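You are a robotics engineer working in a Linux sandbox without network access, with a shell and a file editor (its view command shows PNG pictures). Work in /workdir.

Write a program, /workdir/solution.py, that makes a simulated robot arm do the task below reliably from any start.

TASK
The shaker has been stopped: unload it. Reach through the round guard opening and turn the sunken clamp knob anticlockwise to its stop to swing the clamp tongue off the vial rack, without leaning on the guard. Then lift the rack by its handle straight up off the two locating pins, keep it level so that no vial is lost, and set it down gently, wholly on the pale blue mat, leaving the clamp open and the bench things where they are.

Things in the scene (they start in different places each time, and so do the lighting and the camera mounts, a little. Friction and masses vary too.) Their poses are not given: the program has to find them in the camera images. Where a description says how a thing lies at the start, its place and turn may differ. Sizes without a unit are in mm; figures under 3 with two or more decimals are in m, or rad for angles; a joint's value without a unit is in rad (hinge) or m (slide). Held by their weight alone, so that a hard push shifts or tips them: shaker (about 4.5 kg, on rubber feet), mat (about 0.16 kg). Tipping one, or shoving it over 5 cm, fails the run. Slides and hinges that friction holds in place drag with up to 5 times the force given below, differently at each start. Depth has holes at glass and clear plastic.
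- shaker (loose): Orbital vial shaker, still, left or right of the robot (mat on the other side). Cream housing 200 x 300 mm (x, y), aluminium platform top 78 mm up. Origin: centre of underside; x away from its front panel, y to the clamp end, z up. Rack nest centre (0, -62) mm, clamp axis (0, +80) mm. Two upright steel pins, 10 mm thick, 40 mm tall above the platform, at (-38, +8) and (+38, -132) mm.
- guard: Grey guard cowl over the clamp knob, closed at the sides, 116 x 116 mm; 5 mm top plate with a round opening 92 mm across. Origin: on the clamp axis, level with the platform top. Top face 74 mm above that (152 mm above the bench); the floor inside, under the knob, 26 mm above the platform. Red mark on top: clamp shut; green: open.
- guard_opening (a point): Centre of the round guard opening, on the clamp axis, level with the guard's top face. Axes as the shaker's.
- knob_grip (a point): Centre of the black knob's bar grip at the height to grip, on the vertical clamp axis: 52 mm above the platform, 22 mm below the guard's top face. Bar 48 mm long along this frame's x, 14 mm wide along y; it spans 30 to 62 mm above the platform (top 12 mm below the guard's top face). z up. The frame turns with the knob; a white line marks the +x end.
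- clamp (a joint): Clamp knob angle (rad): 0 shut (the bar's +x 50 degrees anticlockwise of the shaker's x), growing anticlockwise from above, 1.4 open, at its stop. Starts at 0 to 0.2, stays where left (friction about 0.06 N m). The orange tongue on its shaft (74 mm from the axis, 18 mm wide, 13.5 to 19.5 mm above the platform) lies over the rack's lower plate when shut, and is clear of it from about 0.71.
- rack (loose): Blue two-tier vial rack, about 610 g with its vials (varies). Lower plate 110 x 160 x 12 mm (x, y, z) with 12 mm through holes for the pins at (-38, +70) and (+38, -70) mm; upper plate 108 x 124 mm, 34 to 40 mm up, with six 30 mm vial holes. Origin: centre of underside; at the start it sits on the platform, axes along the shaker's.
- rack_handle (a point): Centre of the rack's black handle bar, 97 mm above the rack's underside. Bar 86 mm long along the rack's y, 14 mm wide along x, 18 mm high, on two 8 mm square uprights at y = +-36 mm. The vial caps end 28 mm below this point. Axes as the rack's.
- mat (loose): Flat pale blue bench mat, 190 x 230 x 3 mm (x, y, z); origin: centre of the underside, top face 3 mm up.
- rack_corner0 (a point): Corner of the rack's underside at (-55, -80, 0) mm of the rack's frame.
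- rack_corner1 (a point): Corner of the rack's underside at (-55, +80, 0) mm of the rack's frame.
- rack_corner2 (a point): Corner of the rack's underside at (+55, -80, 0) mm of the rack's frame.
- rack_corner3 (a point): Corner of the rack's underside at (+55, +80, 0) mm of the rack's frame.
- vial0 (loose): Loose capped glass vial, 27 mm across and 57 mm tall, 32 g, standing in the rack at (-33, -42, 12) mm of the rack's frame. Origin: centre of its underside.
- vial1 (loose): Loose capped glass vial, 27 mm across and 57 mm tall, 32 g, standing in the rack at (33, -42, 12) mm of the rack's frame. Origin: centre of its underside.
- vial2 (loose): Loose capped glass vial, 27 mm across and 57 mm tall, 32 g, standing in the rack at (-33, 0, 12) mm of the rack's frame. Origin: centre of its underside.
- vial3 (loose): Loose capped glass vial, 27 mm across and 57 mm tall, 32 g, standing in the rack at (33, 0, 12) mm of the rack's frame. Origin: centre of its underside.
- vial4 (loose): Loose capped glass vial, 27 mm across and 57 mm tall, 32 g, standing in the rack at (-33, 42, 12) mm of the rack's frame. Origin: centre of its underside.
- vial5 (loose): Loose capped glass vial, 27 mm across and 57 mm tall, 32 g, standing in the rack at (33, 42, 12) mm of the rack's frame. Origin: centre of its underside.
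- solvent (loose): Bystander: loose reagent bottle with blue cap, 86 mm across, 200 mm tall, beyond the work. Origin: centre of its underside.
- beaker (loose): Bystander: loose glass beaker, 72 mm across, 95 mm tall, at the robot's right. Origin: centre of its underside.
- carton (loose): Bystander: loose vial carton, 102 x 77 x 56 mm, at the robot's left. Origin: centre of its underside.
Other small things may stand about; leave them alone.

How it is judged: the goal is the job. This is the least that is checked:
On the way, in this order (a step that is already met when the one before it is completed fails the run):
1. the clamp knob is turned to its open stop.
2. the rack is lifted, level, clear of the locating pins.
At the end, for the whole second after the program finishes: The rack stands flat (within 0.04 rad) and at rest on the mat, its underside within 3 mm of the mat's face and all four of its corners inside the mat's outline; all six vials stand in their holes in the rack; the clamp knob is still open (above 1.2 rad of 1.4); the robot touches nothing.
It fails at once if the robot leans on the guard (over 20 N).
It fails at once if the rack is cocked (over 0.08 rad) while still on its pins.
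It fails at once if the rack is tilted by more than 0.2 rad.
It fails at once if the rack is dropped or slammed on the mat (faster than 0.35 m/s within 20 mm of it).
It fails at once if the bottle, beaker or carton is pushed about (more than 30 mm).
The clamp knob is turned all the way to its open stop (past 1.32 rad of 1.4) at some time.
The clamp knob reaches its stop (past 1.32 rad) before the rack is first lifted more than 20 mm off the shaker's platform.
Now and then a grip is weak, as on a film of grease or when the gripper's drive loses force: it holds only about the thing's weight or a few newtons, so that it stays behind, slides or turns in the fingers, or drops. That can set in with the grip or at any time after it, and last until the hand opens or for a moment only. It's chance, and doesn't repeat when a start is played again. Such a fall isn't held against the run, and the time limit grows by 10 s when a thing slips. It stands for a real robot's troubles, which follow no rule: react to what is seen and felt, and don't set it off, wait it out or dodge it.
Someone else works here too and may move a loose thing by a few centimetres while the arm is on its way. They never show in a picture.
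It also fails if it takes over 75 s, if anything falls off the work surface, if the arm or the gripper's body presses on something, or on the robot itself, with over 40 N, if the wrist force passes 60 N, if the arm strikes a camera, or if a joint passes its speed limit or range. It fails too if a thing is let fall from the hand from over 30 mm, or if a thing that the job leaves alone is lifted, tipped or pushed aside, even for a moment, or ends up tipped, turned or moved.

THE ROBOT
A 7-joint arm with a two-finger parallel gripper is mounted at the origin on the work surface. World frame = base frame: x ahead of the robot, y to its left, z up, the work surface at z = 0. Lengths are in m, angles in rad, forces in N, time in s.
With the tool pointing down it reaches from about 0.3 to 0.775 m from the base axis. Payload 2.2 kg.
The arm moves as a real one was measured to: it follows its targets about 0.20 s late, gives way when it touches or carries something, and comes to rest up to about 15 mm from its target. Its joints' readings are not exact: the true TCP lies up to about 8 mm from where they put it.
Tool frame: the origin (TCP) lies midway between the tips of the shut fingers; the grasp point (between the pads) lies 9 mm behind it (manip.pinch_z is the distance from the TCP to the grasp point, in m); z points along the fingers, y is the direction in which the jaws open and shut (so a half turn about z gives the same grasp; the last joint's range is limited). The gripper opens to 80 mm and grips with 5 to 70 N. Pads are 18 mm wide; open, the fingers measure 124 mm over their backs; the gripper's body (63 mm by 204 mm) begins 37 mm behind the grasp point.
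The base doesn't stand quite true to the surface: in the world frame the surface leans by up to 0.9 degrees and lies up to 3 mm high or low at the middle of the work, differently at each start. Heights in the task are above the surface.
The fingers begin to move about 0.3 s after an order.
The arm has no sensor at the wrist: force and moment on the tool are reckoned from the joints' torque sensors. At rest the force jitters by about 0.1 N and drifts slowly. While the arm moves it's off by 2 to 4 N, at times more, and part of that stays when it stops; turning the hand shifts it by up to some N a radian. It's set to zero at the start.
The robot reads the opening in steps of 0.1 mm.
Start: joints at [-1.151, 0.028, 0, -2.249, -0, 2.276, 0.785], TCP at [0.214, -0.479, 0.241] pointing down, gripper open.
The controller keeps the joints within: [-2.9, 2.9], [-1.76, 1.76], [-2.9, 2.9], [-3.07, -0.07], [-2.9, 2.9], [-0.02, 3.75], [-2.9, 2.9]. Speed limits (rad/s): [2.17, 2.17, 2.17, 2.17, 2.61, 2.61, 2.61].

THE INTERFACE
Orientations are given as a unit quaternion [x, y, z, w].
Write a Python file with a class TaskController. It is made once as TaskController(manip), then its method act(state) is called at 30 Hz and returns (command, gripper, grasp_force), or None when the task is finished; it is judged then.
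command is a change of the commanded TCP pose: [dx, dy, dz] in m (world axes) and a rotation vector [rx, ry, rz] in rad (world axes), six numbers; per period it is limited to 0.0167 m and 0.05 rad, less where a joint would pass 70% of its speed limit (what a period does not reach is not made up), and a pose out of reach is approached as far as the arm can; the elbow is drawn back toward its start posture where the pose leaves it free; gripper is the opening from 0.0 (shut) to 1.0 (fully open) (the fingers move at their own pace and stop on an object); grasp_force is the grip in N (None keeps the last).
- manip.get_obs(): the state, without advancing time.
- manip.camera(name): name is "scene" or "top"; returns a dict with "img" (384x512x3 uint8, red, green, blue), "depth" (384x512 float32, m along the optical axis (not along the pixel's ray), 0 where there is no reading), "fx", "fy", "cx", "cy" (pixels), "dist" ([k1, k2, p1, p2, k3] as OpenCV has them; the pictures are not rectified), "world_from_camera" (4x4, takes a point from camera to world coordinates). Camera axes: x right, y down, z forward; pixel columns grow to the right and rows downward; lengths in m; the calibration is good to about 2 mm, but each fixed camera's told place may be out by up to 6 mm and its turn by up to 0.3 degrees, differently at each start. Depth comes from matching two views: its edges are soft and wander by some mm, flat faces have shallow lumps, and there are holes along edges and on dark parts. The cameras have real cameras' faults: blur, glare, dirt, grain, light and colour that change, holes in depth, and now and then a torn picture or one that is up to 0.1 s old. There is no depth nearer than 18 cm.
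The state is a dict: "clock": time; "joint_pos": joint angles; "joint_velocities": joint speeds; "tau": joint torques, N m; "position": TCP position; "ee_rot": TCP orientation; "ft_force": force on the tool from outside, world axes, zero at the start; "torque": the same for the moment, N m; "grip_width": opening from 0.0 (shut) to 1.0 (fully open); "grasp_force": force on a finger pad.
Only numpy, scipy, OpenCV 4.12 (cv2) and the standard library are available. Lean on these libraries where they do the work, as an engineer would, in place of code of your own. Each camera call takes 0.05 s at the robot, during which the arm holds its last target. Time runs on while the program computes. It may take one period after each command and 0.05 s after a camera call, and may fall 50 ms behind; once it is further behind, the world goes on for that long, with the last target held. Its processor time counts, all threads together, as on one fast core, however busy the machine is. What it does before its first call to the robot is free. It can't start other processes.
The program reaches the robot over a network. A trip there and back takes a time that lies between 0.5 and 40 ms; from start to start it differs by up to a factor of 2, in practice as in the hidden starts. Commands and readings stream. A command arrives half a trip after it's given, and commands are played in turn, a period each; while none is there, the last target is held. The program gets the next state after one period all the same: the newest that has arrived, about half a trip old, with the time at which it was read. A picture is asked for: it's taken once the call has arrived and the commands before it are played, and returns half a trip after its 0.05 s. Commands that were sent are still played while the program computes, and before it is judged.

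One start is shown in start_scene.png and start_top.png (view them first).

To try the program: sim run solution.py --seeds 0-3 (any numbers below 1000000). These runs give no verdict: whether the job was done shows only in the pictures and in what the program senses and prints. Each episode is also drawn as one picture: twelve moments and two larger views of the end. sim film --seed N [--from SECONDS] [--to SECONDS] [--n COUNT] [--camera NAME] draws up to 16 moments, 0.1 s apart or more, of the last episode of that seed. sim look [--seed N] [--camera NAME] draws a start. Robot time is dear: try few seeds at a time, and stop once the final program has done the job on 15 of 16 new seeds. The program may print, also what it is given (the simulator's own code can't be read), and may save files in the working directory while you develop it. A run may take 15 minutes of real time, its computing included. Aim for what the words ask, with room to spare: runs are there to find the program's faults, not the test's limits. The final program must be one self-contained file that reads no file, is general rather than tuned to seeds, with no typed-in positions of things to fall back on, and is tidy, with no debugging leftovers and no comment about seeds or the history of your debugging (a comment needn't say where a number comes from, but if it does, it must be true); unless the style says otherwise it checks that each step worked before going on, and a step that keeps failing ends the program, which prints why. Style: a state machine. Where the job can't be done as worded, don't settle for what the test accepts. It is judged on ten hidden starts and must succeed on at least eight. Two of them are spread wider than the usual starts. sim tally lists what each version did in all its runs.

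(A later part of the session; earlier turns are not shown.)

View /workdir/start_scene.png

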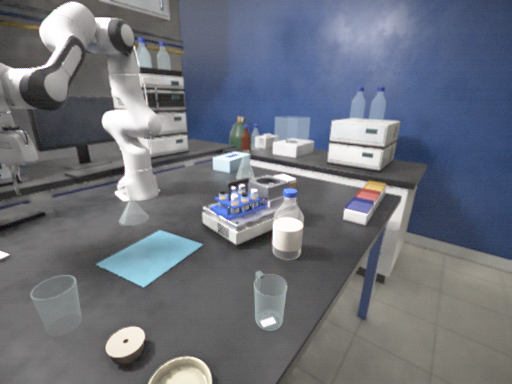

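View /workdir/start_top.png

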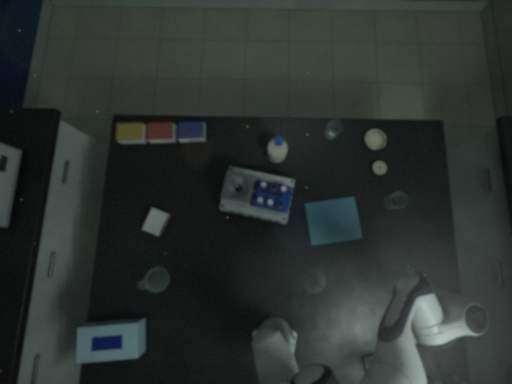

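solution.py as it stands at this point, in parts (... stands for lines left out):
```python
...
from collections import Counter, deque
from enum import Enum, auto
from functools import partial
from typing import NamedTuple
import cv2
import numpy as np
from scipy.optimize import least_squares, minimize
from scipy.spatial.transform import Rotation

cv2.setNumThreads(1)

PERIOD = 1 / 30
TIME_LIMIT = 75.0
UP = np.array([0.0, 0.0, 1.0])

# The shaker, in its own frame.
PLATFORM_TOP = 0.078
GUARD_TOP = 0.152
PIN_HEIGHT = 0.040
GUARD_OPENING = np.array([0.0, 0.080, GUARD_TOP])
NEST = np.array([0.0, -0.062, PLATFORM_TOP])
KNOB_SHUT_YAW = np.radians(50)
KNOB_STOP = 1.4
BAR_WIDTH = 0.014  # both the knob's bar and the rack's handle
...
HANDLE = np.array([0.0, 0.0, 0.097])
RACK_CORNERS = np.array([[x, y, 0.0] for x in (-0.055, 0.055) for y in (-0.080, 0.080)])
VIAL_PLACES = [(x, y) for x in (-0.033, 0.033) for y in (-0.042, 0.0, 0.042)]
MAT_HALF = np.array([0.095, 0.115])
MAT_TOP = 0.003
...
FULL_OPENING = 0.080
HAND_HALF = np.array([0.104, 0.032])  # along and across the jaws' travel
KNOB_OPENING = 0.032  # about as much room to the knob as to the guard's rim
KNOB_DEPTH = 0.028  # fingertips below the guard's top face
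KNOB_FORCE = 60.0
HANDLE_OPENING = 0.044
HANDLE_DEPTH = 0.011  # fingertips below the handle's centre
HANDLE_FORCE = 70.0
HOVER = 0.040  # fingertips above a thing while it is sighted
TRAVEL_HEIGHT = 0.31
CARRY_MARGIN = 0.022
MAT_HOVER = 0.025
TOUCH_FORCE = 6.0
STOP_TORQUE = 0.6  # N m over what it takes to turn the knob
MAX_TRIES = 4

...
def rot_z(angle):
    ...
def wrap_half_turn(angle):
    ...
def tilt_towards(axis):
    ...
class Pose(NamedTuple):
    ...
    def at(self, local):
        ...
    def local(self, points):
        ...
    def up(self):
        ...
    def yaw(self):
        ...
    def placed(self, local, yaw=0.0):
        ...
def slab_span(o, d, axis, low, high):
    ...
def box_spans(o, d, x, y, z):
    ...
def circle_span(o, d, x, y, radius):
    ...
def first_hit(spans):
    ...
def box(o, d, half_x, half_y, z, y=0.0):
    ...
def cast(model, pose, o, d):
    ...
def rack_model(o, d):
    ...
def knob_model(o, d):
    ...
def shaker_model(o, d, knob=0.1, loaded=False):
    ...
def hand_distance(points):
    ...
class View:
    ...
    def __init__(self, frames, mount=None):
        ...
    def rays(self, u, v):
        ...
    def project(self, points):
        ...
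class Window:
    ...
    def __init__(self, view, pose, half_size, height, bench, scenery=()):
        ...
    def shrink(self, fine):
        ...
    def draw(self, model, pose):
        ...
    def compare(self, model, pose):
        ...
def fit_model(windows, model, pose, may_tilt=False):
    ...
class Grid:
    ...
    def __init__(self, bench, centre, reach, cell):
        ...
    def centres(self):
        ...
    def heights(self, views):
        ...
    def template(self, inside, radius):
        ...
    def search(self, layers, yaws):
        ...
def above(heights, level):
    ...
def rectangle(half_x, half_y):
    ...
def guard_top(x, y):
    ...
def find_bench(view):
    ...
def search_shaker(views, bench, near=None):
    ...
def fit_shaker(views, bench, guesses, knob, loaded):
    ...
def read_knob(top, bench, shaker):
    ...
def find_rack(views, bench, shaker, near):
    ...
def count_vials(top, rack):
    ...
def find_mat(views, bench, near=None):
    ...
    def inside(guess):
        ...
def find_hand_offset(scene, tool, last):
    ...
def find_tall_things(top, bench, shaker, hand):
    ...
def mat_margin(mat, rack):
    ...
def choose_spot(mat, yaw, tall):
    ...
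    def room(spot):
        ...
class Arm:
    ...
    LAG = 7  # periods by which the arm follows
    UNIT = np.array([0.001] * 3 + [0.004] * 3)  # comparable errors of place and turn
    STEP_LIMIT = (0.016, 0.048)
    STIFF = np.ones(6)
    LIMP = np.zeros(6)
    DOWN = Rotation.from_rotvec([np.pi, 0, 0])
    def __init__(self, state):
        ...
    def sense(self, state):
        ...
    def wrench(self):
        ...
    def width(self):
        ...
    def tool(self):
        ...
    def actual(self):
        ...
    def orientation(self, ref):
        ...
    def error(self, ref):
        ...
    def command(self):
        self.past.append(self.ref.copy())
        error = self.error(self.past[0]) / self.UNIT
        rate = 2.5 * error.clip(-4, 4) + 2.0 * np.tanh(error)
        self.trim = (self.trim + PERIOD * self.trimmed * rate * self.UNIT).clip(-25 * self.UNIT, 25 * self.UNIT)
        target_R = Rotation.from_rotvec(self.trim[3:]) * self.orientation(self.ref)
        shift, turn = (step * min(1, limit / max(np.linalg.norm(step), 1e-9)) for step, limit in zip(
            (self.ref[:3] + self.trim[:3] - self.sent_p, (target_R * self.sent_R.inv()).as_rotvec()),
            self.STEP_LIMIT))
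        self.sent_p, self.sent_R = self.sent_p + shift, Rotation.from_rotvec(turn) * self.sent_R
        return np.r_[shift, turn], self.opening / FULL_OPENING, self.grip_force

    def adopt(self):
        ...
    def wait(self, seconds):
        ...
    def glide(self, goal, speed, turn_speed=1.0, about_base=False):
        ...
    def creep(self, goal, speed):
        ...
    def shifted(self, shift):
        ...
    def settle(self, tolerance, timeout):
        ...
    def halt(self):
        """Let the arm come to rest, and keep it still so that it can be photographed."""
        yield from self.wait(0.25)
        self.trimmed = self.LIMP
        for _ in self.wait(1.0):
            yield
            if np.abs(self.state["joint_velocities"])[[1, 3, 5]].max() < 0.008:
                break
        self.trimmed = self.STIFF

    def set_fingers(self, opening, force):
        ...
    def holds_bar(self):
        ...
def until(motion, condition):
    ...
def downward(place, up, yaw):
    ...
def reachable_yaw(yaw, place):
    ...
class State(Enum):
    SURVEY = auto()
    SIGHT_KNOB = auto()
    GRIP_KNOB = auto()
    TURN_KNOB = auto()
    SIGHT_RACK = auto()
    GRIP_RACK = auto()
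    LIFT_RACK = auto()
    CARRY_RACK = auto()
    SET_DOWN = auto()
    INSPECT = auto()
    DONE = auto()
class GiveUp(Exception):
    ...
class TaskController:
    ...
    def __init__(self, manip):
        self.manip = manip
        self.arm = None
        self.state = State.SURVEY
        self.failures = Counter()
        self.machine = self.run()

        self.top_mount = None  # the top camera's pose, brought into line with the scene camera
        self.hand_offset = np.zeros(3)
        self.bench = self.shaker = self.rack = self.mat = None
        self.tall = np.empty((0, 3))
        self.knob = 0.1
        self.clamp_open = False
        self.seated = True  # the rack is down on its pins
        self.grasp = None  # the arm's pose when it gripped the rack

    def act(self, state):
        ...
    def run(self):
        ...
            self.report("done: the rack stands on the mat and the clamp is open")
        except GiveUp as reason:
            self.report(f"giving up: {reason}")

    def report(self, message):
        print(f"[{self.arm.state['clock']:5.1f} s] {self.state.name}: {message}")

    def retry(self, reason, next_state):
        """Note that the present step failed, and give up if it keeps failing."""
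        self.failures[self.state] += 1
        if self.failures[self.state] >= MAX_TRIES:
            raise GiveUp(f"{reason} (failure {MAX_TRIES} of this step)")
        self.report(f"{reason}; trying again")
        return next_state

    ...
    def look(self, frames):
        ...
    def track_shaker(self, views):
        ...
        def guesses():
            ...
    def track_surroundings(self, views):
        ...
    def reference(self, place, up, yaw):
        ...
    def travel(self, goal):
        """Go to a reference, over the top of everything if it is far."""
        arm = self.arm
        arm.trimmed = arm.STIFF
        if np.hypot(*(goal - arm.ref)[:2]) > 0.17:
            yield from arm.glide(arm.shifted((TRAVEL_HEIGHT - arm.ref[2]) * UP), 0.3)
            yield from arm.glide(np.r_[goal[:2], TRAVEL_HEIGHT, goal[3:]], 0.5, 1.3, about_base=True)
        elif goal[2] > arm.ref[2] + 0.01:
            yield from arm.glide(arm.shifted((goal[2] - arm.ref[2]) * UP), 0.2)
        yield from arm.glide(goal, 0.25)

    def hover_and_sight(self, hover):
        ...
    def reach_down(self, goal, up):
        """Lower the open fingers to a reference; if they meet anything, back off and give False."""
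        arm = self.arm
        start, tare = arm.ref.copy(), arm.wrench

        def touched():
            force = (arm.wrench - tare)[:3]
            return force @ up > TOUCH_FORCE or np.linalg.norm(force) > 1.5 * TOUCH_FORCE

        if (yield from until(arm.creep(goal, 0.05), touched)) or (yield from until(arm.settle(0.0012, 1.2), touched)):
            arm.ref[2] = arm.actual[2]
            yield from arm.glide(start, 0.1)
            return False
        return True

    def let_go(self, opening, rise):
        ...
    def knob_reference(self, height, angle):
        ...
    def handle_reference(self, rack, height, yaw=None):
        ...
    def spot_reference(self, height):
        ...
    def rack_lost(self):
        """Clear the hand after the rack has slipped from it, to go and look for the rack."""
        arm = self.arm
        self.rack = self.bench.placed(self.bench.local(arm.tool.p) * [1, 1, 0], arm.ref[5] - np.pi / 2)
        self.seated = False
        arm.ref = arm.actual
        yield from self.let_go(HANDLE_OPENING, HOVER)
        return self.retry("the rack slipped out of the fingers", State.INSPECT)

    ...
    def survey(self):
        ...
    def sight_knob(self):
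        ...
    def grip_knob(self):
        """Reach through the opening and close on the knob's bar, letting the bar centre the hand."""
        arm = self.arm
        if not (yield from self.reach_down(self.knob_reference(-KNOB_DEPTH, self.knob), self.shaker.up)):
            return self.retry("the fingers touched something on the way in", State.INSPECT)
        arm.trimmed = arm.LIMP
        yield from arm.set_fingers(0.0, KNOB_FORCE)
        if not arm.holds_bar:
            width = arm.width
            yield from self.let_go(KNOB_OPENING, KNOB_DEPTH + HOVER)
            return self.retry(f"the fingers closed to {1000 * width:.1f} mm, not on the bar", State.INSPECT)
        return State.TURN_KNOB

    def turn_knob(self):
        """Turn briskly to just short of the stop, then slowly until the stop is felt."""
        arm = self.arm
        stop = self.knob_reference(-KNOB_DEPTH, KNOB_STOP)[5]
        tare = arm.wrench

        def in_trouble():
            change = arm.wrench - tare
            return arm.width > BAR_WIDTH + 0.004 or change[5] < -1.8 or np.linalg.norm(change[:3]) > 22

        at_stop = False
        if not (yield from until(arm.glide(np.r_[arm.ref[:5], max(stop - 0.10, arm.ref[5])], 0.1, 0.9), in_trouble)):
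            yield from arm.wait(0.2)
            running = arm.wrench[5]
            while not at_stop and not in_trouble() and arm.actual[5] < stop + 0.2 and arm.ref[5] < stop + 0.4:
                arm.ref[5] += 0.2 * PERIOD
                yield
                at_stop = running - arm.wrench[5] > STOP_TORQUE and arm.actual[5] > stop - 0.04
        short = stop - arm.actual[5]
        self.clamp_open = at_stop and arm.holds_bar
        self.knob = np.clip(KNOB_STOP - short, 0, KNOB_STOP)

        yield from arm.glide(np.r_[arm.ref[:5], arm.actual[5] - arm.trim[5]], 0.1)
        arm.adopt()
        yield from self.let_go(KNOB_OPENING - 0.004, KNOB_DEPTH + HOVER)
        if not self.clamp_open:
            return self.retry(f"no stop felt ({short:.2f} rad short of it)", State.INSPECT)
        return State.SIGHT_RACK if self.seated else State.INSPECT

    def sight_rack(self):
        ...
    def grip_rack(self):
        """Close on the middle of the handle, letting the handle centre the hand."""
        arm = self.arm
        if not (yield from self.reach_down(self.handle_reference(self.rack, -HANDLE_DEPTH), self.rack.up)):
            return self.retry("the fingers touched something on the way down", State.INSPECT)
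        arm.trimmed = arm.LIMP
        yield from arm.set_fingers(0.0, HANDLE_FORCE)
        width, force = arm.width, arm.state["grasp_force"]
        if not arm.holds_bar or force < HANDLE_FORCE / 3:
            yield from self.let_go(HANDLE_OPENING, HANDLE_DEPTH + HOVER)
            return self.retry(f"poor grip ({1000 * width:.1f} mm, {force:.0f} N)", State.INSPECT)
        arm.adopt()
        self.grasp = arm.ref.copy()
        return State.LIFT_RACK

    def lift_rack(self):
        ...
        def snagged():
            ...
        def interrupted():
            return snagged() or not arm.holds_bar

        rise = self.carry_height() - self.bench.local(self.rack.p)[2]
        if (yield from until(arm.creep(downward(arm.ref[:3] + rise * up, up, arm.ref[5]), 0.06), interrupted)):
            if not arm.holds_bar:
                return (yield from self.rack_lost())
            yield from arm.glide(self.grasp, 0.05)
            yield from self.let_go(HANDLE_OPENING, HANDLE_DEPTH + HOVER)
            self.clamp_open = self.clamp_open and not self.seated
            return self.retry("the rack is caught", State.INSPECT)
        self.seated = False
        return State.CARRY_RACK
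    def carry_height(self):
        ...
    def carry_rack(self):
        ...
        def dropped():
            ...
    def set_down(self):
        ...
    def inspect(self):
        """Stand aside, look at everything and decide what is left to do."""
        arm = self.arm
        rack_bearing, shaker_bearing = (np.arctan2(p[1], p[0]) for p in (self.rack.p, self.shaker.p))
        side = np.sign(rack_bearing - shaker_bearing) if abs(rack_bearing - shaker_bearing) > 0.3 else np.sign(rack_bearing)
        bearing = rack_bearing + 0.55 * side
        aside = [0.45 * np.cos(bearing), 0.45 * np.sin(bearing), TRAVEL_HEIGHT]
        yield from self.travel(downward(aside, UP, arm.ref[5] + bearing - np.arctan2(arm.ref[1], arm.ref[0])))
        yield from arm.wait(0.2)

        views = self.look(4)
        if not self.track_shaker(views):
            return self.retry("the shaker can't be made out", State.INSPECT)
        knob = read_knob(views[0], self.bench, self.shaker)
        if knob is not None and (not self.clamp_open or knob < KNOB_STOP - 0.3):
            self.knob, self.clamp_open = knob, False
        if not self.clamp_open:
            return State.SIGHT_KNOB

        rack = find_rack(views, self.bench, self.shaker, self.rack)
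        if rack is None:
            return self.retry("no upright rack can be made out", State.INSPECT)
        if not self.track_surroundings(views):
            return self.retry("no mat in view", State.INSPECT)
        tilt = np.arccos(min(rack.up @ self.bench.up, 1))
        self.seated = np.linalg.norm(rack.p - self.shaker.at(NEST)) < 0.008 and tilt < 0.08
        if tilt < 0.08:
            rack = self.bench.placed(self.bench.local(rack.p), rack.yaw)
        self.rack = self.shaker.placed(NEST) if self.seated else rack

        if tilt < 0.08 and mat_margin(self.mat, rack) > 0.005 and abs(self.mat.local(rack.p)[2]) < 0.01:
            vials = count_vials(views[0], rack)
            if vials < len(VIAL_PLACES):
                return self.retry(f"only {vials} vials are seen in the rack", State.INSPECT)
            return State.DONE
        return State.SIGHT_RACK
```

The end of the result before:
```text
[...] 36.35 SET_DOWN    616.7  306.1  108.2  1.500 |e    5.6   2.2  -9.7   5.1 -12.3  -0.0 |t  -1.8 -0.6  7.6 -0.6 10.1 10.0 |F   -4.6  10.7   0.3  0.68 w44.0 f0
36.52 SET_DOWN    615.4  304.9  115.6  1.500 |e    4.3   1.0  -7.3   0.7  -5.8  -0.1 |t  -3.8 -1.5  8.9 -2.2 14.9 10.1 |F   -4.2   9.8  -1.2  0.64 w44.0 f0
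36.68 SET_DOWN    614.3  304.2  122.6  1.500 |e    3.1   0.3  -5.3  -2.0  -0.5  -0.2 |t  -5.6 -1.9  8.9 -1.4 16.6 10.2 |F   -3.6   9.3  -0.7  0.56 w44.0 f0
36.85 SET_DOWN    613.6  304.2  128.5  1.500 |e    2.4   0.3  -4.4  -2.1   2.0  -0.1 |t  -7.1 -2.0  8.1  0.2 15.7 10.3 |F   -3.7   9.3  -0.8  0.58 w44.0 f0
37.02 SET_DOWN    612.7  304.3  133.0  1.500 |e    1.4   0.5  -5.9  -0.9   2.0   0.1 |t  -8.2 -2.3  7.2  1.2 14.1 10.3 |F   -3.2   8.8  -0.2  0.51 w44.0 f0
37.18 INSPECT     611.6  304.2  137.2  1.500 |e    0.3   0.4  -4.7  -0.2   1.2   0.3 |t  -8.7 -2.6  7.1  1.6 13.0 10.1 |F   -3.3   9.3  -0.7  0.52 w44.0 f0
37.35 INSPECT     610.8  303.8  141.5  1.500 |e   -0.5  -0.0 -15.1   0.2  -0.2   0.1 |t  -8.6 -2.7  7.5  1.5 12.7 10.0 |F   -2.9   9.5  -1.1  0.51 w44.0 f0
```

```bash
cd /workdir; cat > ed.py <<'E'
s=open('solution.py').read()
def rep(a,b):
    global s
    assert s.count(a)==1,(s.count(a),a)
    s=s.replace(a,b)
def save():
    open('solution.py','w').write(s); open('dev.py','w').write(s+open('devtail.py').read())
E
python3 - <<'E'
from ed import *
rep(".clip(-25 * self.UNIT, 25 * self.UNIT)",".clip(-40 * self.UNIT, 40 * self.UNIT)")
rep("TRAVEL_HEIGHT = 0.31","TRAVEL_HEIGHT = 0.30")
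rep("self.let_go(KNOB_OPENING - 0.004,","self.let_go(KNOB_OPENING,")
rep('''        yield from self.wait(0.25)
        self.trimmed = self.LIMP
''','''        yield from self.wait(0.25)
        error = self.error(self.ref)
        if np.linalg.norm(error[:3]) > 0.02 or np.linalg.norm(error[3:]) > 0.1:
            # More than friction explains: the controller has cut commands short, so make them up.
            self.sent_p, self.sent_R = self.sent_p - error[:3], Rotation.from_rotvec(-error[3:]) * self.sent_R
            yield from self.wait(0.8)
        self.trimmed = self.LIMP
''')
rep('''            yield from arm.glide(np.r_[goal[:2], TRAVEL_HEIGHT, goal[3:]], 0.5, 1.3, about_base=True)
        elif goal[2] > arm.ref[2] + 0.01:
            yield from arm.glide(arm.shifted((goal[2] - arm.ref[2]) * UP), 0.2)
''','''            yield from arm.glide(np.r_[goal[:2], TRAVEL_HEIGHT, goal[3:]], 0.5, 1.3, about_base=True)
        elif goal[2] > arm.ref[2] + 0.01:
            yield from arm.glide(arm.shifted((goal[2] - arm.ref[2]) * UP), 0.2)
        elif goal[2] < arm.ref[2] - 0.03:
            yield from arm.glide(np.r_[goal[:2], arm.ref[2], goal[3:]], 0.25)
''')
rep('''"""Lower the open fingers to a reference; if they meet anything, back off and give False."""''','''"""Lower the open fingers to a reference; if they are hindered, back off and give False."""''')
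rep('''        if (yield from until(arm.creep(goal, 0.05), touched)) or (yield from until(arm.settle(0.0012, 1.2), touched)):
''','''        hindered = ((yield from until(arm.creep(goal, 0.05), touched))
                    or (yield from until(arm.settle(0.0012, 1.5), touched)))
        if hindered or (abs(arm.error(goal)[:3]) > [0.003, 0.003, 0.006]).any():
''')
rep("the fingers touched something on the way in","the fingers were hindered on the way in")
rep("the fingers touched something on the way down","the fingers were hindered on the way down")
rep('''            raise GiveUp(f"{reason} (failure {MAX_TRIES} of this step)")
''','''            raise GiveUp(f"{reason} (failure {MAX_TRIES} of this step)")
        if self.time_left() < LOOK_TIME:
            raise GiveUp(f"{reason}, and time is up")
''')
rep('''    def retry(self, reason''','''    def time_left(self):
        return TIME_LIMIT + SLIP_TIME * self.slipped - self.arm.state["clock"]

    def retry(self, reason''')
rep("TIME_LIMIT = 75.0\n","TIME_LIMIT = 75.0\nSLIP_TIME = 10.0  # added to the limit when a thing slips\nLOOK_TIME = 8.0  # needed to stand aside and look\n")
rep("        self.grasp = None  #","        self.slipped = False\n        self.grasp = None  #")
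rep('''        self.seated = False
        arm.ref = arm.actual
''','''        self.seated, self.slipped = False, True
        arm.ref = arm.actual
''')
rep('''        yield from self.let_go(HANDLE_OPENING, HANDLE_DEPTH + HOVER)
        return State.INSPECT
''','''        yield from self.let_go(HANDLE_OPENING, HANDLE_DEPTH + HOVER)
        if self.time_left() < LOOK_TIME:
            raise GiveUp("the rack is set down, but there is no time left to check it")
        return State.INSPECT
''')
rep('''        side = np.sign(rack_bearing - shaker_bearing) if abs(rack_bearing - shaker_bearing) > 0.3 else np.sign(rack_bearing)
        bearing = rack_bearing + 0.55 * side
''','''        apart = rack_bearing - shaker_bearing
        side = np.sign(apart if abs(apart) > 0.3 else rack_bearing) * (-1) ** self.failures[State.INSPECT]
        bearing = rack_bearing + 0.55 * side
''')
rep('''        if not self.track_surroundings(views):
            return self.retry("no mat in view", State.INSPECT)
        tilt''','''        mat_seen = self.track_surroundings(views)
        tilt''')
rep('''            vials = count_vials(views[0], rack)
''','''            if not mat_seen:
                return self.retry("the mat can't be made out", State.INSPECT)
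            vials = count_vials(views[0], rack)
''')
save()
E
sed -i "s/'tipK',.*'w %.1f/'tipK',(s.shaker.local(tip)-GUARD_OPENING)*1e3 if s.state.name in('TURN_KNOB','GRIP_KNOB','SIGHT_RACK') else (s.rack.local(tip)-HANDLE)*1e3,'w %.1f/" devtail.py; cat solution.py devtail.py > dev.py;  sim run dev.py --seeds 4-11
```

```text
seed 4: ran (73.17 s, 2.91 s of it while the program computed)
  peaks (forces smoothed over 0.04 s; joint_speed as a share of its limit): {'wrist_N': 7.45, 'joint_speed': 0.35}
  printed:
    tag 627_142
      0.0 SIGHT_KNOB off [0. 0. 0.] shk [627.4 142.1   6.4] -0.210 mat [ 494.8 -247.3] -0.19 tipK [-277.7 -632.7   53.2] w 80.0 f 0 knob 0.100 [0.97, 0.95]
      7.7 GRIP_KNOB  off [-8.4  1.  -0.7] shk [626.9 142.4   6.3] -0.212 mat [ 494.8 -247.3] -0.19 tipK [ 0.3  0.2 38.7] w 31.9 f 0 knob 0.100 [0.94]
     12.7 TURN_KNOB  off [-8.4  1.  -0.7] shk [626.9 142.4   6.3] -0.212 mat [ 494.8 -247.3] -0.19 tipK [  0.7   1.4 -27.6] w 13.6 f 60 knob 0.100 []
     18.5 SIGHT_RACK off [-8.4  1.  -0.7] shk [626.9 142.4   6.3] -0.212 mat [ 494.8 -247.3] -0.19 tipK [ 0.9  1.8 39.1] w 31.9 f 0 knob 1.400 []
     22.9 GRIP_RACK  off [-7.9  3.1 -1.1] shk [627.2 142.3   6.7] -0.214 mat [ 495.7 -246.6] -0.20 tipK [ 0.5  0.1 38.8] w 44.0 f 0 knob 1.400 [0.94]
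     25.4 LIFT_RACK  off [-7.9  3.1 -1.1] shk [627.2 142.3   6.7] -0.214 mat [ 495.7 -246.6] -0.20 tipK [  0.4  -0.2 -13.3] w 13.5 f 70 knob 1.400 []
    [ 28.5 s] LIFT_RACK: the rack slipped out of the fingers; trying again
     28.5 INSPECT    off [-7.9  3.1 -1.1] shk [627.2 142.3   6.7] -0.214 mat [ 495.7 -246.6] -0.20 tipK [ -7.8   1.7 121.5] w 44.0 f 0 knob 1.400 []
     31.1 SIGHT_RACK off [-7.9  3.1 -1.1] shk [627.2 142.    7.2] -0.215 mat [ 495.6 -246.7] -0.20 tipK [-321.2  -10.9  136.1] w 44.0 f 0 knob 1.400 [0.83, 0.87, 0.94, 0.94]
     36.9 GRIP_RACK  off [-7.5  1.8 -0.5] shk [627.3 142.2   6.5] -0.212 mat [ 495.7 -246.6] -0.20 tipK [-0.4  0.6 41. ] w 44.0 f 0 knob 1.400 [0.94]
     41.5 LIFT_RACK  off [-7.5  1.8 -0.5] shk [627.3 142.2   6.5] -0.212 mat [ 495.7 -246.6] -0.20 tipK [ 1.5  0.5 -9.9] w 13.7 f 28 knob 1.400 []
    [ 44.6 s] LIFT_RACK: the rack slipped out of the fingers; trying again
     44.6 INSPECT    off [-7.5  1.8 -0.5] shk [627.3 142.2   6.5] -0.212 mat [ 495.7 -246.6] -0.20 tipK [ -5.1   1.3 122.4] w 44.0 f 0 knob 1.400 []
     47.1 SIGHT_RACK off [-7.5  1.8 -0.5] shk [627.  142.4   7.4] -0.214 mat [ 495.6 -246.8] -0.20 tipK [-320.   -12.1  136.4] w 44.0 f 0 knob 1.400 [0.82, 0.85, 0.94, 0.94]
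     52.9 GRIP_RACK  off [-8.2  1.7 -0.3] shk [626.9 142.3   6.7] -0.212 mat [ 495.8 -246.7] -0.20 tipK [ 0.   0.6 40.9] w 44.0 f 0 knob 1.400 [0.94]
     57.1 LIFT_RACK  off [-8.2  1.7 -0.3] shk [626.9 142.3   6.7] -0.212 mat [ 495.8 -246.7] -0.20 tipK [ 1.4  0.5 -9.9] w 13.5 f 70 knob 1.400 []
     59.3 CARRY_RACK off [-8.2  1.7 -0.3] shk [626.9 142.3   6.7] -0.212 mat [ 495.8 -246.7] -0.20 tipK [ 2.2  0.5 84.1] w 13.5 f 70 knob 1.400 []
     63.4 SET_DOWN   off [-8.2  1.7 -0.3] shk [626.9 142.3   6.7] -0.212 mat [ 499.7 -246.6] -0.20 tipK [ -38.8 -345.4  -69.9] w 13.5 f 70 knob 1.400 []
     67.8 INSPECT    off [-8.2  1.7 -0.3] shk [626.9 142.3   6.7] -0.212 mat [ 499.7 -246.6] -0.20 tipK [-9.3 -0.2 40.1] w 44.0 f 0 knob 1.400 []
    [ 70.6 s] DONE: done: the rack stands on the mat and the clamp is open
     70.6 DONE       off [-8.2  1.7 -0.3] shk [627.2 142.4   6.8] -0.215 mat [ 494.6 -246.8] -0.20 tipK [-239.  -189.2  188. ] w 44.0 f 0 knob 1.400 [0.96, 0.96, 0.24, 0.16]
    rack in mat [ 0.4  2.8 -1.1] margin 30.7
seed 5: ran (57.42 s, 2.3 s of it while the program computed)
  peaks (forces smoothed over 0.04 s; joint_speed as a share of its limit): {'wrist_N': 7.61, 'joint_speed': 0.35}
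  printed:
    tag 519_-212
      0.0 SIGHT_KNOB off [0. 0. 0.] shk [ 519.5 -212.3   -3.1] -0.104 mat [575.3 114.9] -0.30 tipK [-277.1 -232.7   70.5] w 80.0 f 0 knob 0.100 [0.96, 0.97]
      7.2 GRIP_KNOB  off [-4.  -0.9 -3.6] shk [ 519.5 -212.2   -3.1] -0.105 mat [575.3 114.9] -0.30 tipK [ 0.3 -1.1 38.6] w 31.9 f 0 knob 0.100 [0.96]
     11.4 TURN_KNOB  off [-4.  -0.9 -3.6] shk [ 519.5 -212.2   -3.1] -0.105 mat [575.3 114.9] -0.30 tipK [  1.    0.4 -27.6] w 14.0 f 57 knob 0.100 []
     17.2 SIGHT_RACK off [-4.  -0.9 -3.6] shk [ 519.5 -212.2   -3.1] -0.105 mat [575.3 114.9] -0.30 tipK [-0.4  0.7 39.1] w 31.9 f 0 knob 1.400 []
     21.6 GRIP_RACK  off [-1.5  2.1 -4. ] shk [ 519.5 -212.2   -3. ] -0.105 mat [577.5 112.9] -0.28 tipK [-1.8  0.1 39.7] w 44.0 f 0 knob 1.400 [0.96]
     25.8 LIFT_RACK  off [-1.5  2.1 -4. ] shk [ 519.5 -212.2   -3. ] -0.105 mat [577.5 112.9] -0.28 tipK [ 0.4  0.9 -9.5] w 13.6 f 70 knob 1.400 []
    [ 29.0 s] LIFT_RACK: the rack slipped out of the fingers; trying again
     29.0 INSPECT    off [-1.5  2.1 -4. ] shk [ 519.5 -212.2   -3. ] -0.105 mat [577.5 112.9] -0.28 tipK [  0.5   1.2 123.9] w 44.0 f 0 knob 1.400 []
     31.5 SIGHT_RACK off [-1.5  2.1 -4. ] shk [ 519.4 -212.5   -2.6] -0.108 mat [577.2 112.6] -0.29 tipK [-282.1 -274.5  147.5] w 44.0 f 0 knob 1.400 [0.86, 0.94, 0.94, 0.94]
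     37.2 GRIP_RACK  off [-2.9  0.7 -3.8] shk [ 519.5 -212.2   -2.9] -0.105 mat [577.5 112.6] -0.29 tipK [ 0.2  0.4 40.6] w 44.0 f 0 knob 1.400 [0.97]
     41.4 LIFT_RACK  off [-2.9  0.7 -3.8] shk [ 519.5 -212.2   -2.9] -0.105 mat [577.5 112.6] -0.29 tipK [  1.2  -0.8 -10.1] w 13.6 f 70 knob 1.400 []
     43.6 CARRY_RACK off [-2.9  0.7 -3.8] shk [ 519.5 -212.2   -2.9] -0.105 mat [577.5 112.6] -0.29 tipK [ 1.7 -0.8 83.4] w 13.6 f 70 knob 1.400 []
     47.9 SET_DOWN   off [-2.9  0.7 -3.8] shk [ 519.5 -212.2   -2.9] -0.105 mat [578.8 113.5] -0.27 tipK [ 19.6 391.3 -67.9] w 13.6 f 70 knob 1.400 []
     52.3 INSPECT    off [-2.9  0.7 -3.8] shk [ 519.5 -212.2   -2.9] -0.105 mat [578.8 113.5] -0.27 tipK [-2.1  0.5 41.2] w 44.0 f 0 knob 1.400 []
    [ 55.1 s] DONE: done: the rack stands on the mat and the clamp is open
     55.1 DONE       off [-2.9  0.7 -3.8] shk [ 519.3 -212.5   -2.9] -0.107 mat [577.9 113.5] -0.29 tipK [-305.6  111.1  191.8] w 44.0 f 0 knob 1.400 [0.97, 0.92, 0.58, 0.58]
    rack in mat [4.3 0.1 0.4] margin 34.5
seed 6: ran (41.89 s, 1.43 s of it while the program computed)
  peaks (forces smoothed over 0.04 s; joint_speed as a share of its limit): {'wrist_N': 8.92, 'joint_speed': 0.34}
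  printed:
    tag 496_199
      0.0 SIGHT_KNOB off [0. 0. 0.] shk [496.6 199.6   3.3] -0.065 mat [ 590.9 -151.2] -0.10 tipK [-239.9 -633.1   62. ] w 80.0 f 0 knob 0.100 [0.96, 0.95]
      7.8 GRIP_KNOB  off [-7.6  3.3 -2. ] shk [496.7 199.7   3.4] -0.061 mat [ 590.9 -151.2] -0.10 tipK [-0.1 -0.5 40.4] w 31.9 f 0 knob 0.100 [0.95]
     12.3 TURN_KNOB  off [-7.6  3.3 -2. ] shk [496.7 199.7   3.4] -0.061 mat [ 590.9 -151.2] -0.10 tipK [ -0.8   2.5 -27.1] w 13.6 f 60 knob 0.100 []
     18.1 SIGHT_RACK off [-7.6  3.3 -2. ] shk [496.7 199.7   3.4] -0.061 mat [ 590.9 -151.2] -0.10 tipK [ 0.1  2.9 40.1] w 31.9 f 0 knob 1.400 []
     22.3 GRIP_RACK  off [-7.1  3.5 -4.4] shk [496.4 199.2   3.3] -0.065 mat [ 590.6 -149.9] -0.10 tipK [ 0.3  0.8 39.8] w 44.0 f 0 knob 1.400 [0.94]
     26.1 LIFT_RACK  off [-7.1  3.5 -4.4] shk [496.4 199.2   3.3] -0.065 mat [ 590.6 -149.9] -0.10 tipK [  1.2   0.  -10.5] w 13.5 f 70 knob 1.400 []
     28.3 CARRY_RACK off [-7.1  3.5 -4.4] shk [496.4 199.2   3.3] -0.065 mat [ 590.6 -149.9] -0.10 tipK [ 2.   0.6 81.9] w 13.5 f 70 knob 1.400 []
     32.2 SET_DOWN   off [-7.1  3.5 -4.4] shk [496.4 199.2   3.3] -0.065 mat [ 593.8 -150.4] -0.10 tipK [ 112.6 -279.9  -65.5] w 13.5 f 70 knob 1.400 []
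     36.4 INSPECT    off [-7.1  3.5 -4.4] shk [496.4 199.2   3.3] -0.065 mat [ 593.8 -150.4] -0.10 tipK [-6.9  2.6 40. ] w 44.0 f 0 knob 1.400 []
    [ 39.3 s] DONE: done: the rack stands on the mat and the clamp is open
     39.3 DONE       off [-7.1  3.5 -4.4] shk [496.5 199.5   3.5] -0.065 mat [ 591.2 -149.4] -0.10 tipK [-283.  -199.6  191.9] w 44.0 f 0 knob 1.400 [0.96, 0.94, 0.25, 0.16]
    rack in mat [ 6.7  1.4 -0.9] margin 31.9
seed 7: ran (40.59 s, 1.46 s of it while the program computed)
  peaks (forces smoothed over 0.04 s; joint_speed as a share of its limit): {'wrist_N': 6.73, 'joint_speed': 0.34}
  printed:
    tag 453_-258
      0.0 SIGHT_KNOB off [0. 0. 0.] shk [ 453.4 -258.4   -1. ] -0.144 mat [498.5 327. ] 0.20 tipK [-205.  -187.4   70.2] w 80.0 f 0 knob 0.100 [0.97, 0.97]
      7.4 GRIP_KNOB  off [-4.6  3.6 -2.8] shk [ 453.6 -258.5   -0.9] -0.142 mat [498.5 327. ] 0.20 tipK [-0.1 -0.2 40.3] w 31.9 f 0 knob 0.100 [0.96]
     10.3 TURN_KNOB  off [-4.6  3.6 -2.8] shk [ 453.6 -258.5   -0.9] -0.142 mat [498.5 327. ] 0.20 tipK [  0.3  -0.4 -30.7] w 14.0 f 56 knob 0.100 []
     16.5 SIGHT_RACK off [-4.6  3.6 -2.8] shk [ 453.6 -258.5   -0.9] -0.142 mat [498.5 327. ] 0.20 tipK [ 1.1 -0.6 35.2] w 31.9 f 0 knob 1.400 []
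     20.9 GRIP_RACK  off [-3.8  4.8 -3.2] shk [ 453.4 -258.4   -0.8] -0.142 mat [498.7 329.3] 0.20 tipK [-2.5  1.4 40.1] w 44.0 f 0 knob 1.400 [0.97]
     23.4 LIFT_RACK  off [-3.8  4.8 -3.2] shk [ 453.4 -258.4   -0.8] -0.142 mat [498.7 329.3] 0.20 tipK [  0.8  -0.3 -13.4] w 13.5 f 70 knob 1.400 []
     25.6 CARRY_RACK off [-3.8  4.8 -3.2] shk [ 453.4 -258.4   -0.8] -0.142 mat [498.7 329.3] 0.20 tipK [ 1.1 -0.6 78.6] w 13.5 f 70 knob 1.400 []
     31.2 SET_DOWN   off [-3.8  4.8 -3.2] shk [ 453.4 -258.4   -0.8] -0.142 mat [502.  326.9] 0.18 tipK [-35.9 650.8 -66.2] w 13.5 f 70 knob 1.400 []
     35.5 INSPECT    off [-3.8  4.8 -3.2] shk [ 453.4 -258.4   -0.8] -0.142 mat [502.  326.9] 0.18 tipK [-2.9  5.4 41.2] w 44.0 f 0 knob 1.400 []
    [ 38.3 s] DONE: done: the rack stands on the mat and the clamp is open
     38.3 DONE       off [-3.8  4.8 -3.2] shk [ 453.3 -258.7   -0.7] -0.141 mat [499.6 329.2] 0.20 tipK [-297.7  138.   190.5] w 44.0 f 0 knob 1.400 [0.98, 0.94, 0.3, 0.24]
    rack in mat [ 4.  -8.1 -1.1] margin 25.7
seed 8: ran (42.63 s, 1.38 s of it while the program computed)
  peaks (forces smoothed over 0.04 s; joint_speed as a share of its limit): {'wrist_N': 11.09, 'joint_speed': 0.32}; upsets: ['mat was moved 16 mm at 30.6 s']
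  printed:
    tag 530_209
      0.0 SIGHT_KNOB off [0. 0. 0.] shk [531.  209.8  -7. ] 0.142 mat [ 495.4 -307.3] -0.08 tipK [-412.1 -576.4   68.1] w 80.0 f 0 knob 0.100 [0.97, 0.96]
      7.9 GRIP_KNOB  off [-1.2  0.8 -9.3] shk [530.9 209.9  -7.2] 0.139 mat [ 495.4 -307.3] -0.08 tipK [-0.6 -0.4 39.6] w 31.9 f 0 knob 0.100 [0.96]
     12.2 TURN_KNOB  off [-1.2  0.8 -9.3] shk [530.9 209.9  -7.2] 0.139 mat [ 495.4 -307.3] -0.08 tipK [ -1.    2.1 -27.2] w 13.6 f 60 knob 0.100 []
     18.2 SIGHT_RACK off [-1.2  0.8 -9.3] shk [530.9 209.9  -7.2] 0.139 mat [ 495.4 -307.3] -0.08 tipK [-0.4  2.4 38.3] w 31.9 f 0 knob 1.400 []
     22.8 GRIP_RACK  off [-1.3  3.1 -9.3] shk [531.  209.8  -6.9] 0.143 mat [ 494.7 -304.3] -0.08 tipK [ 1.6  0.  39.1] w 44.0 f 0 knob 1.400 [0.94]
     25.3 LIFT_RACK  off [-1.3  3.1 -9.3] shk [531.  209.8  -6.9] 0.143 mat [ 494.7 -304.3] -0.08 tipK [  0.4  -0.2 -13.3] w 13.3 f 70 knob 1.400 []
     27.4 CARRY_RACK off [-1.3  3.1 -9.3] shk [531.  209.8  -6.9] 0.143 mat [ 494.7 -304.3] -0.08 tipK [ 0.5 -0.5 78.6] w 13.3 f 70 knob 1.400 []
    [ 32.1 s] CARRY_RACK: the mat has been moved; following it
     33.0 SET_DOWN   off [-1.3  3.1 -9.3] shk [531.  209.8  -6.9] 0.143 mat [ 507.6 -287.7] -0.10 tipK [ -88.4 -430.9  -62. ] w 13.3 f 70 knob 1.400 []
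     37.5 INSPECT    off [-1.3  3.1 -9.3] shk [531.  209.8  -6.9] 0.143 mat [ 507.6 -287.7] -0.10 tipK [-2.1  3.3 34.6] w 44.0 f 0 knob 1.400 []
    [ 40.3 s] DONE: done: the rack stands on the mat and the clamp is open
     40.3 DONE       off [-1.3  3.1 -9.3] shk [530.7 210.   -6.9] 0.138 mat [ 506. -292.] -0.08 tipK [-287.2 -137.6  194.1] w 44.0 f 0 knob 1.400 [0.96, 0.95, 0.19, 0.16]
    rack in mat [ 2.   8.2 -1. ] margin 25.0
seed 9: ran (48.54 s, 1.52 s of it while the program computed)
  peaks (forces smoothed over 0.04 s; joint_speed as a share of its limit): {'wrist_N': 9.74, 'joint_speed': 0.37}; upsets: ['mat was moved 22 mm at 32.6 s']
  printed:
    tag 428_-291
      0.0 SIGHT_KNOB off [0. 0. 0.] shk [ 428.9 -291.     3.9] 0.137 mat [618.6 195. ] 0.25 tipK [-240.7  -95.    59.5] w 80.0 f 0 knob 0.100 [0.97, 0.96]
      7.6 GRIP_KNOB  off [-8.3  1.5 -3. ] shk [ 429.  -290.9    4. ] 0.138 mat [618.6 195. ] 0.25 tipK [ 0.1 -0.4 40.7] w 31.9 f 0 knob 0.100 [0.96]
     11.1 TURN_KNOB  off [-8.3  1.5 -3. ] shk [ 429.  -290.9    4. ] 0.138 mat [618.6 195. ] 0.25 tipK [  0.9  -0.5 -31. ] w 13.6 f 59 knob 0.100 []
     17.4 SIGHT_RACK off [-8.3  1.5 -3. ] shk [ 429.  -290.9    4. ] 0.138 mat [618.6 195. ] 0.25 tipK [-1.1 -1.2 34.2] w 31.9 f 0 knob 1.400 []
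     21.9 GRIP_RACK  off [-8.2  2.9 -3.5] shk [ 429.1 -291.     4. ] 0.138 mat [614.2 194.7] 0.25 tipK [-1.6  1.9 40. ] w 44.0 f 0 knob 1.400 [0.96]
     26.1 LIFT_RACK  off [-8.2  2.9 -3.5] shk [ 429.1 -291.     4. ] 0.138 mat [614.2 194.7] 0.25 tipK [ -0.6   0.5 -11. ] w 13.5 f 70 knob 1.400 []
     28.7 CARRY_RACK off [-8.2  2.9 -3.5] shk [ 429.1 -291.     4. ] 0.138 mat [614.2 194.7] 0.25 tipK [-0.8  0.7 83.6] w 13.5 f 70 knob 1.400 []
    [ 34.1 s] CARRY_RACK: the mat has been moved; following it
     39.2 SET_DOWN   off [-8.2  2.9 -3.5] shk [ 429.1 -291.     4. ] 0.138 mat [598.7 174. ] -1.12 tipK [231.1 504.2 -61.8] w 13.5 f 70 knob 1.400 []
     43.4 INSPECT    off [-8.2  2.9 -3.5] shk [ 429.1 -291.     4. ] 0.138 mat [598.7 174. ] -1.12 tipK [-6.2 -7.  37.1] w 44.0 f 0 knob 1.400 []
    [ 46.3 s] DONE: done: the rack stands on the mat and the clamp is open
     46.3 DONE       off [-8.2  2.9 -3.5] shk [ 429.1 -291.     4.1] 0.138 mat [594.9 182.4] 0.25 tipK [-268.5 -223.7  192.2] w 44.0 f 0 knob 1.400 [0.97, 0.93, 0.17, 0.15]
    rack in mat [ 1.2 -7.6 -0.8] margin 5.3
seed 10: ran (39.58 s, 1.43 s of it while the program computed)
  peaks (forces smoothed over 0.04 s; joint_speed as a share of its limit): {'wrist_N': 6.89, 'joint_speed': 0.36}
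  printed:
    tag 616_202
      0.0 SIGHT_KNOB off [0. 0. 0.] shk [616.4 202.4   4. ] -0.179 mat [ 462.6 -124.4] 0.20 tipK [-276.5 -679.1   63.6] w 80.0 f 0 knob 0.100 [0.96, 0.94]
      7.7 GRIP_KNOB  off [-2.1  3.9 -2.2] shk [616.2 202.7   4.1] -0.180 mat [ 462.6 -124.4] 0.20 tipK [-0.   0.4 40.6] w 31.9 f 0 knob 0.100 [0.95]
     11.1 TURN_KNOB  off [-2.1  3.9 -2.2] shk [616.2 202.7   4.1] -0.180 mat [ 462.6 -124.4] 0.20 tipK [ -0.9   1.1 -30.4] w 13.7 f 59 knob 0.100 []
     17.4 SIGHT_RACK off [-2.1  3.9 -2.2] shk [616.2 202.7   4.1] -0.180 mat [ 462.6 -124.4] 0.20 tipK [ 1.3  1.4 33.6] w 31.9 f 0 knob 1.400 []
     21.7 GRIP_RACK  off [-3.3  5.5 -3.3] shk [616.3 202.4   3.8] -0.179 mat [ 463.7 -122.3] 0.20 tipK [ 0.7 -0.  38.8] w 44.0 f 0 knob 1.400 [0.93]
     24.1 LIFT_RACK  off [-3.3  5.5 -3.3] shk [616.3 202.4   3.8] -0.179 mat [ 463.7 -122.3] 0.20 tipK [ -0.5  -0.2 -12.8] w 13.5 f 70 knob 1.400 []
     26.3 CARRY_RACK off [-3.3  5.5 -3.3] shk [616.3 202.4   3.8] -0.179 mat [ 463.7 -122.3] 0.20 tipK [-0.3 -0.2 79.7] w 13.5 f 70 knob 1.400 []
     30.1 SET_DOWN   off [-3.3  5.5 -3.3] shk [616.3 202.4   3.8] -0.179 mat [ 465.8 -122.8] 0.20 tipK [ -91.3 -284.9  -65.7] w 13.5 f 70 knob 1.400 []
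     34.5 INSPECT    off [-3.3  5.5 -3.3] shk [616.3 202.4   3.8] -0.179 mat [ 465.8 -122.8] 0.20 tipK [-1.8  5.9 37.1] w 44.0 f 0 knob 1.400 []
    [ 37.2 s] DONE: done: the rack stands on the mat and the clamp is open
     37.2 DONE       off [-3.3  5.5 -3.3] shk [616.1 202.7   4.3] -0.180 mat [ 464.1 -122.2] 0.20 tipK [-203.9 -167.4  196. ] w 44.0 f 0 knob 1.400 [0.96, 0.94, 0.24, 0.18]
    rack in mat [ 5.5 -0.  -1.5] margin 31.9
seed 11: ran (39.88 s, 1.34 s of it while the program computed)
  peaks (forces smoothed over 0.04 s; joint_speed as a share of its limit): {'wrist_N': 10.57, 'joint_speed': 0.33}
  printed:
    tag 500_141
      0.0 SIGHT_KNOB off [0. 0. 0.] shk [500.9 141.   -3. ] -0.236 mat [ 390.9 -255.4] -0.24 tipK [-133.6 -609.2   65.8] w 80.0 f 0 knob 0.100 [0.95, 0.96]
      7.2 GRIP_KNOB  off [-6.4 -7.5 -5. ] shk [500.7 141.2  -3. ] -0.236 mat [ 390.9 -255.4] -0.24 tipK [ 0.3  0.3 40.6] w 31.9 f 0 knob 0.100 [0.95]
     11.4 TURN_KNOB  off [-6.4 -7.5 -5. ] shk [500.7 141.2  -3. ] -0.236 mat [ 390.9 -255.4] -0.24 tipK [ -0.4   2.2 -27.3] w 14.0 f 57 knob 0.100 []
     17.4 SIGHT_RACK off [-6.4 -7.5 -5. ] shk [500.7 141.2  -3. ] -0.236 mat [ 390.9 -255.4] -0.24 tipK [-0.3  2.1 39. ] w 31.9 f 0 knob 1.400 []
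     21.6 GRIP_RACK  off [-6.2 -5.4 -5. ] shk [500.8 141.7  -2.9] -0.236 mat [ 389.4 -259.3] -0.23 tipK [ 1.1  0.3 39.7] w 44.0 f 0 knob 1.400 [0.96]
     24.2 LIFT_RACK  off [-6.2 -5.4 -5. ] shk [500.8 141.7  -2.9] -0.236 mat [ 389.4 -259.3] -0.23 tipK [ -0.2   0.2 -13.3] w 13.5 f 70 knob 1.400 []
     26.3 CARRY_RACK off [-6.2 -5.4 -5. ] shk [500.8 141.7  -2.9] -0.236 mat [ 389.4 -259.3] -0.23 tipK [ 0.1  0.6 80.6] w 13.5 f 70 knob 1.400 []
     30.4 SET_DOWN   off [-6.2 -5.4 -5. ] shk [500.8 141.7  -2.9] -0.236 mat [ 388.3 -258.7] -0.22 tipK [ -13.4 -354.1  -68.3] w 13.5 f 70 knob 1.400 []
     34.7 INSPECT    off [-6.2 -5.4 -5. ] shk [500.8 141.7  -2.9] -0.236 mat [ 388.3 -258.7] -0.22 tipK [-3.7 -6.7 36. ] w 44.0 f 0 knob 1.400 []
    [ 37.4 s] DONE: done: the rack stands on the mat and the clamp is open
     37.4 DONE       off [-6.2 -5.4 -5. ] shk [500.7 141.7  -2.7] -0.238 mat [ 388.6 -257.9] -0.22 tipK [-159.4 -205.2  194.9] w 44.0 f 0 knob 1.400 [0.96, 0.94, 0.13, 0.13]
    rack in mat [ 0.6  3.  -1.1] margin 31.1
seed 4 drawn, picture: /workdir/pics/film_18_4.png
seed 5 drawn, picture: /workdir/pics/film_18_5.png
seed 6 drawn, picture: /workdir/pics/film_18_6.png
seed 7 drawn, picture: /workdir/pics/film_18_7.png
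seed 8 drawn, picture: /workdir/pics/film_18_8.png
seed 9 drawn, picture: /workdir/pics/film_18_9.png
seed 10 drawn, picture: /workdir/pics/film_18_10.png
seed 11 drawn, picture: /workdir/pics/film_18_11.png
8 run
```

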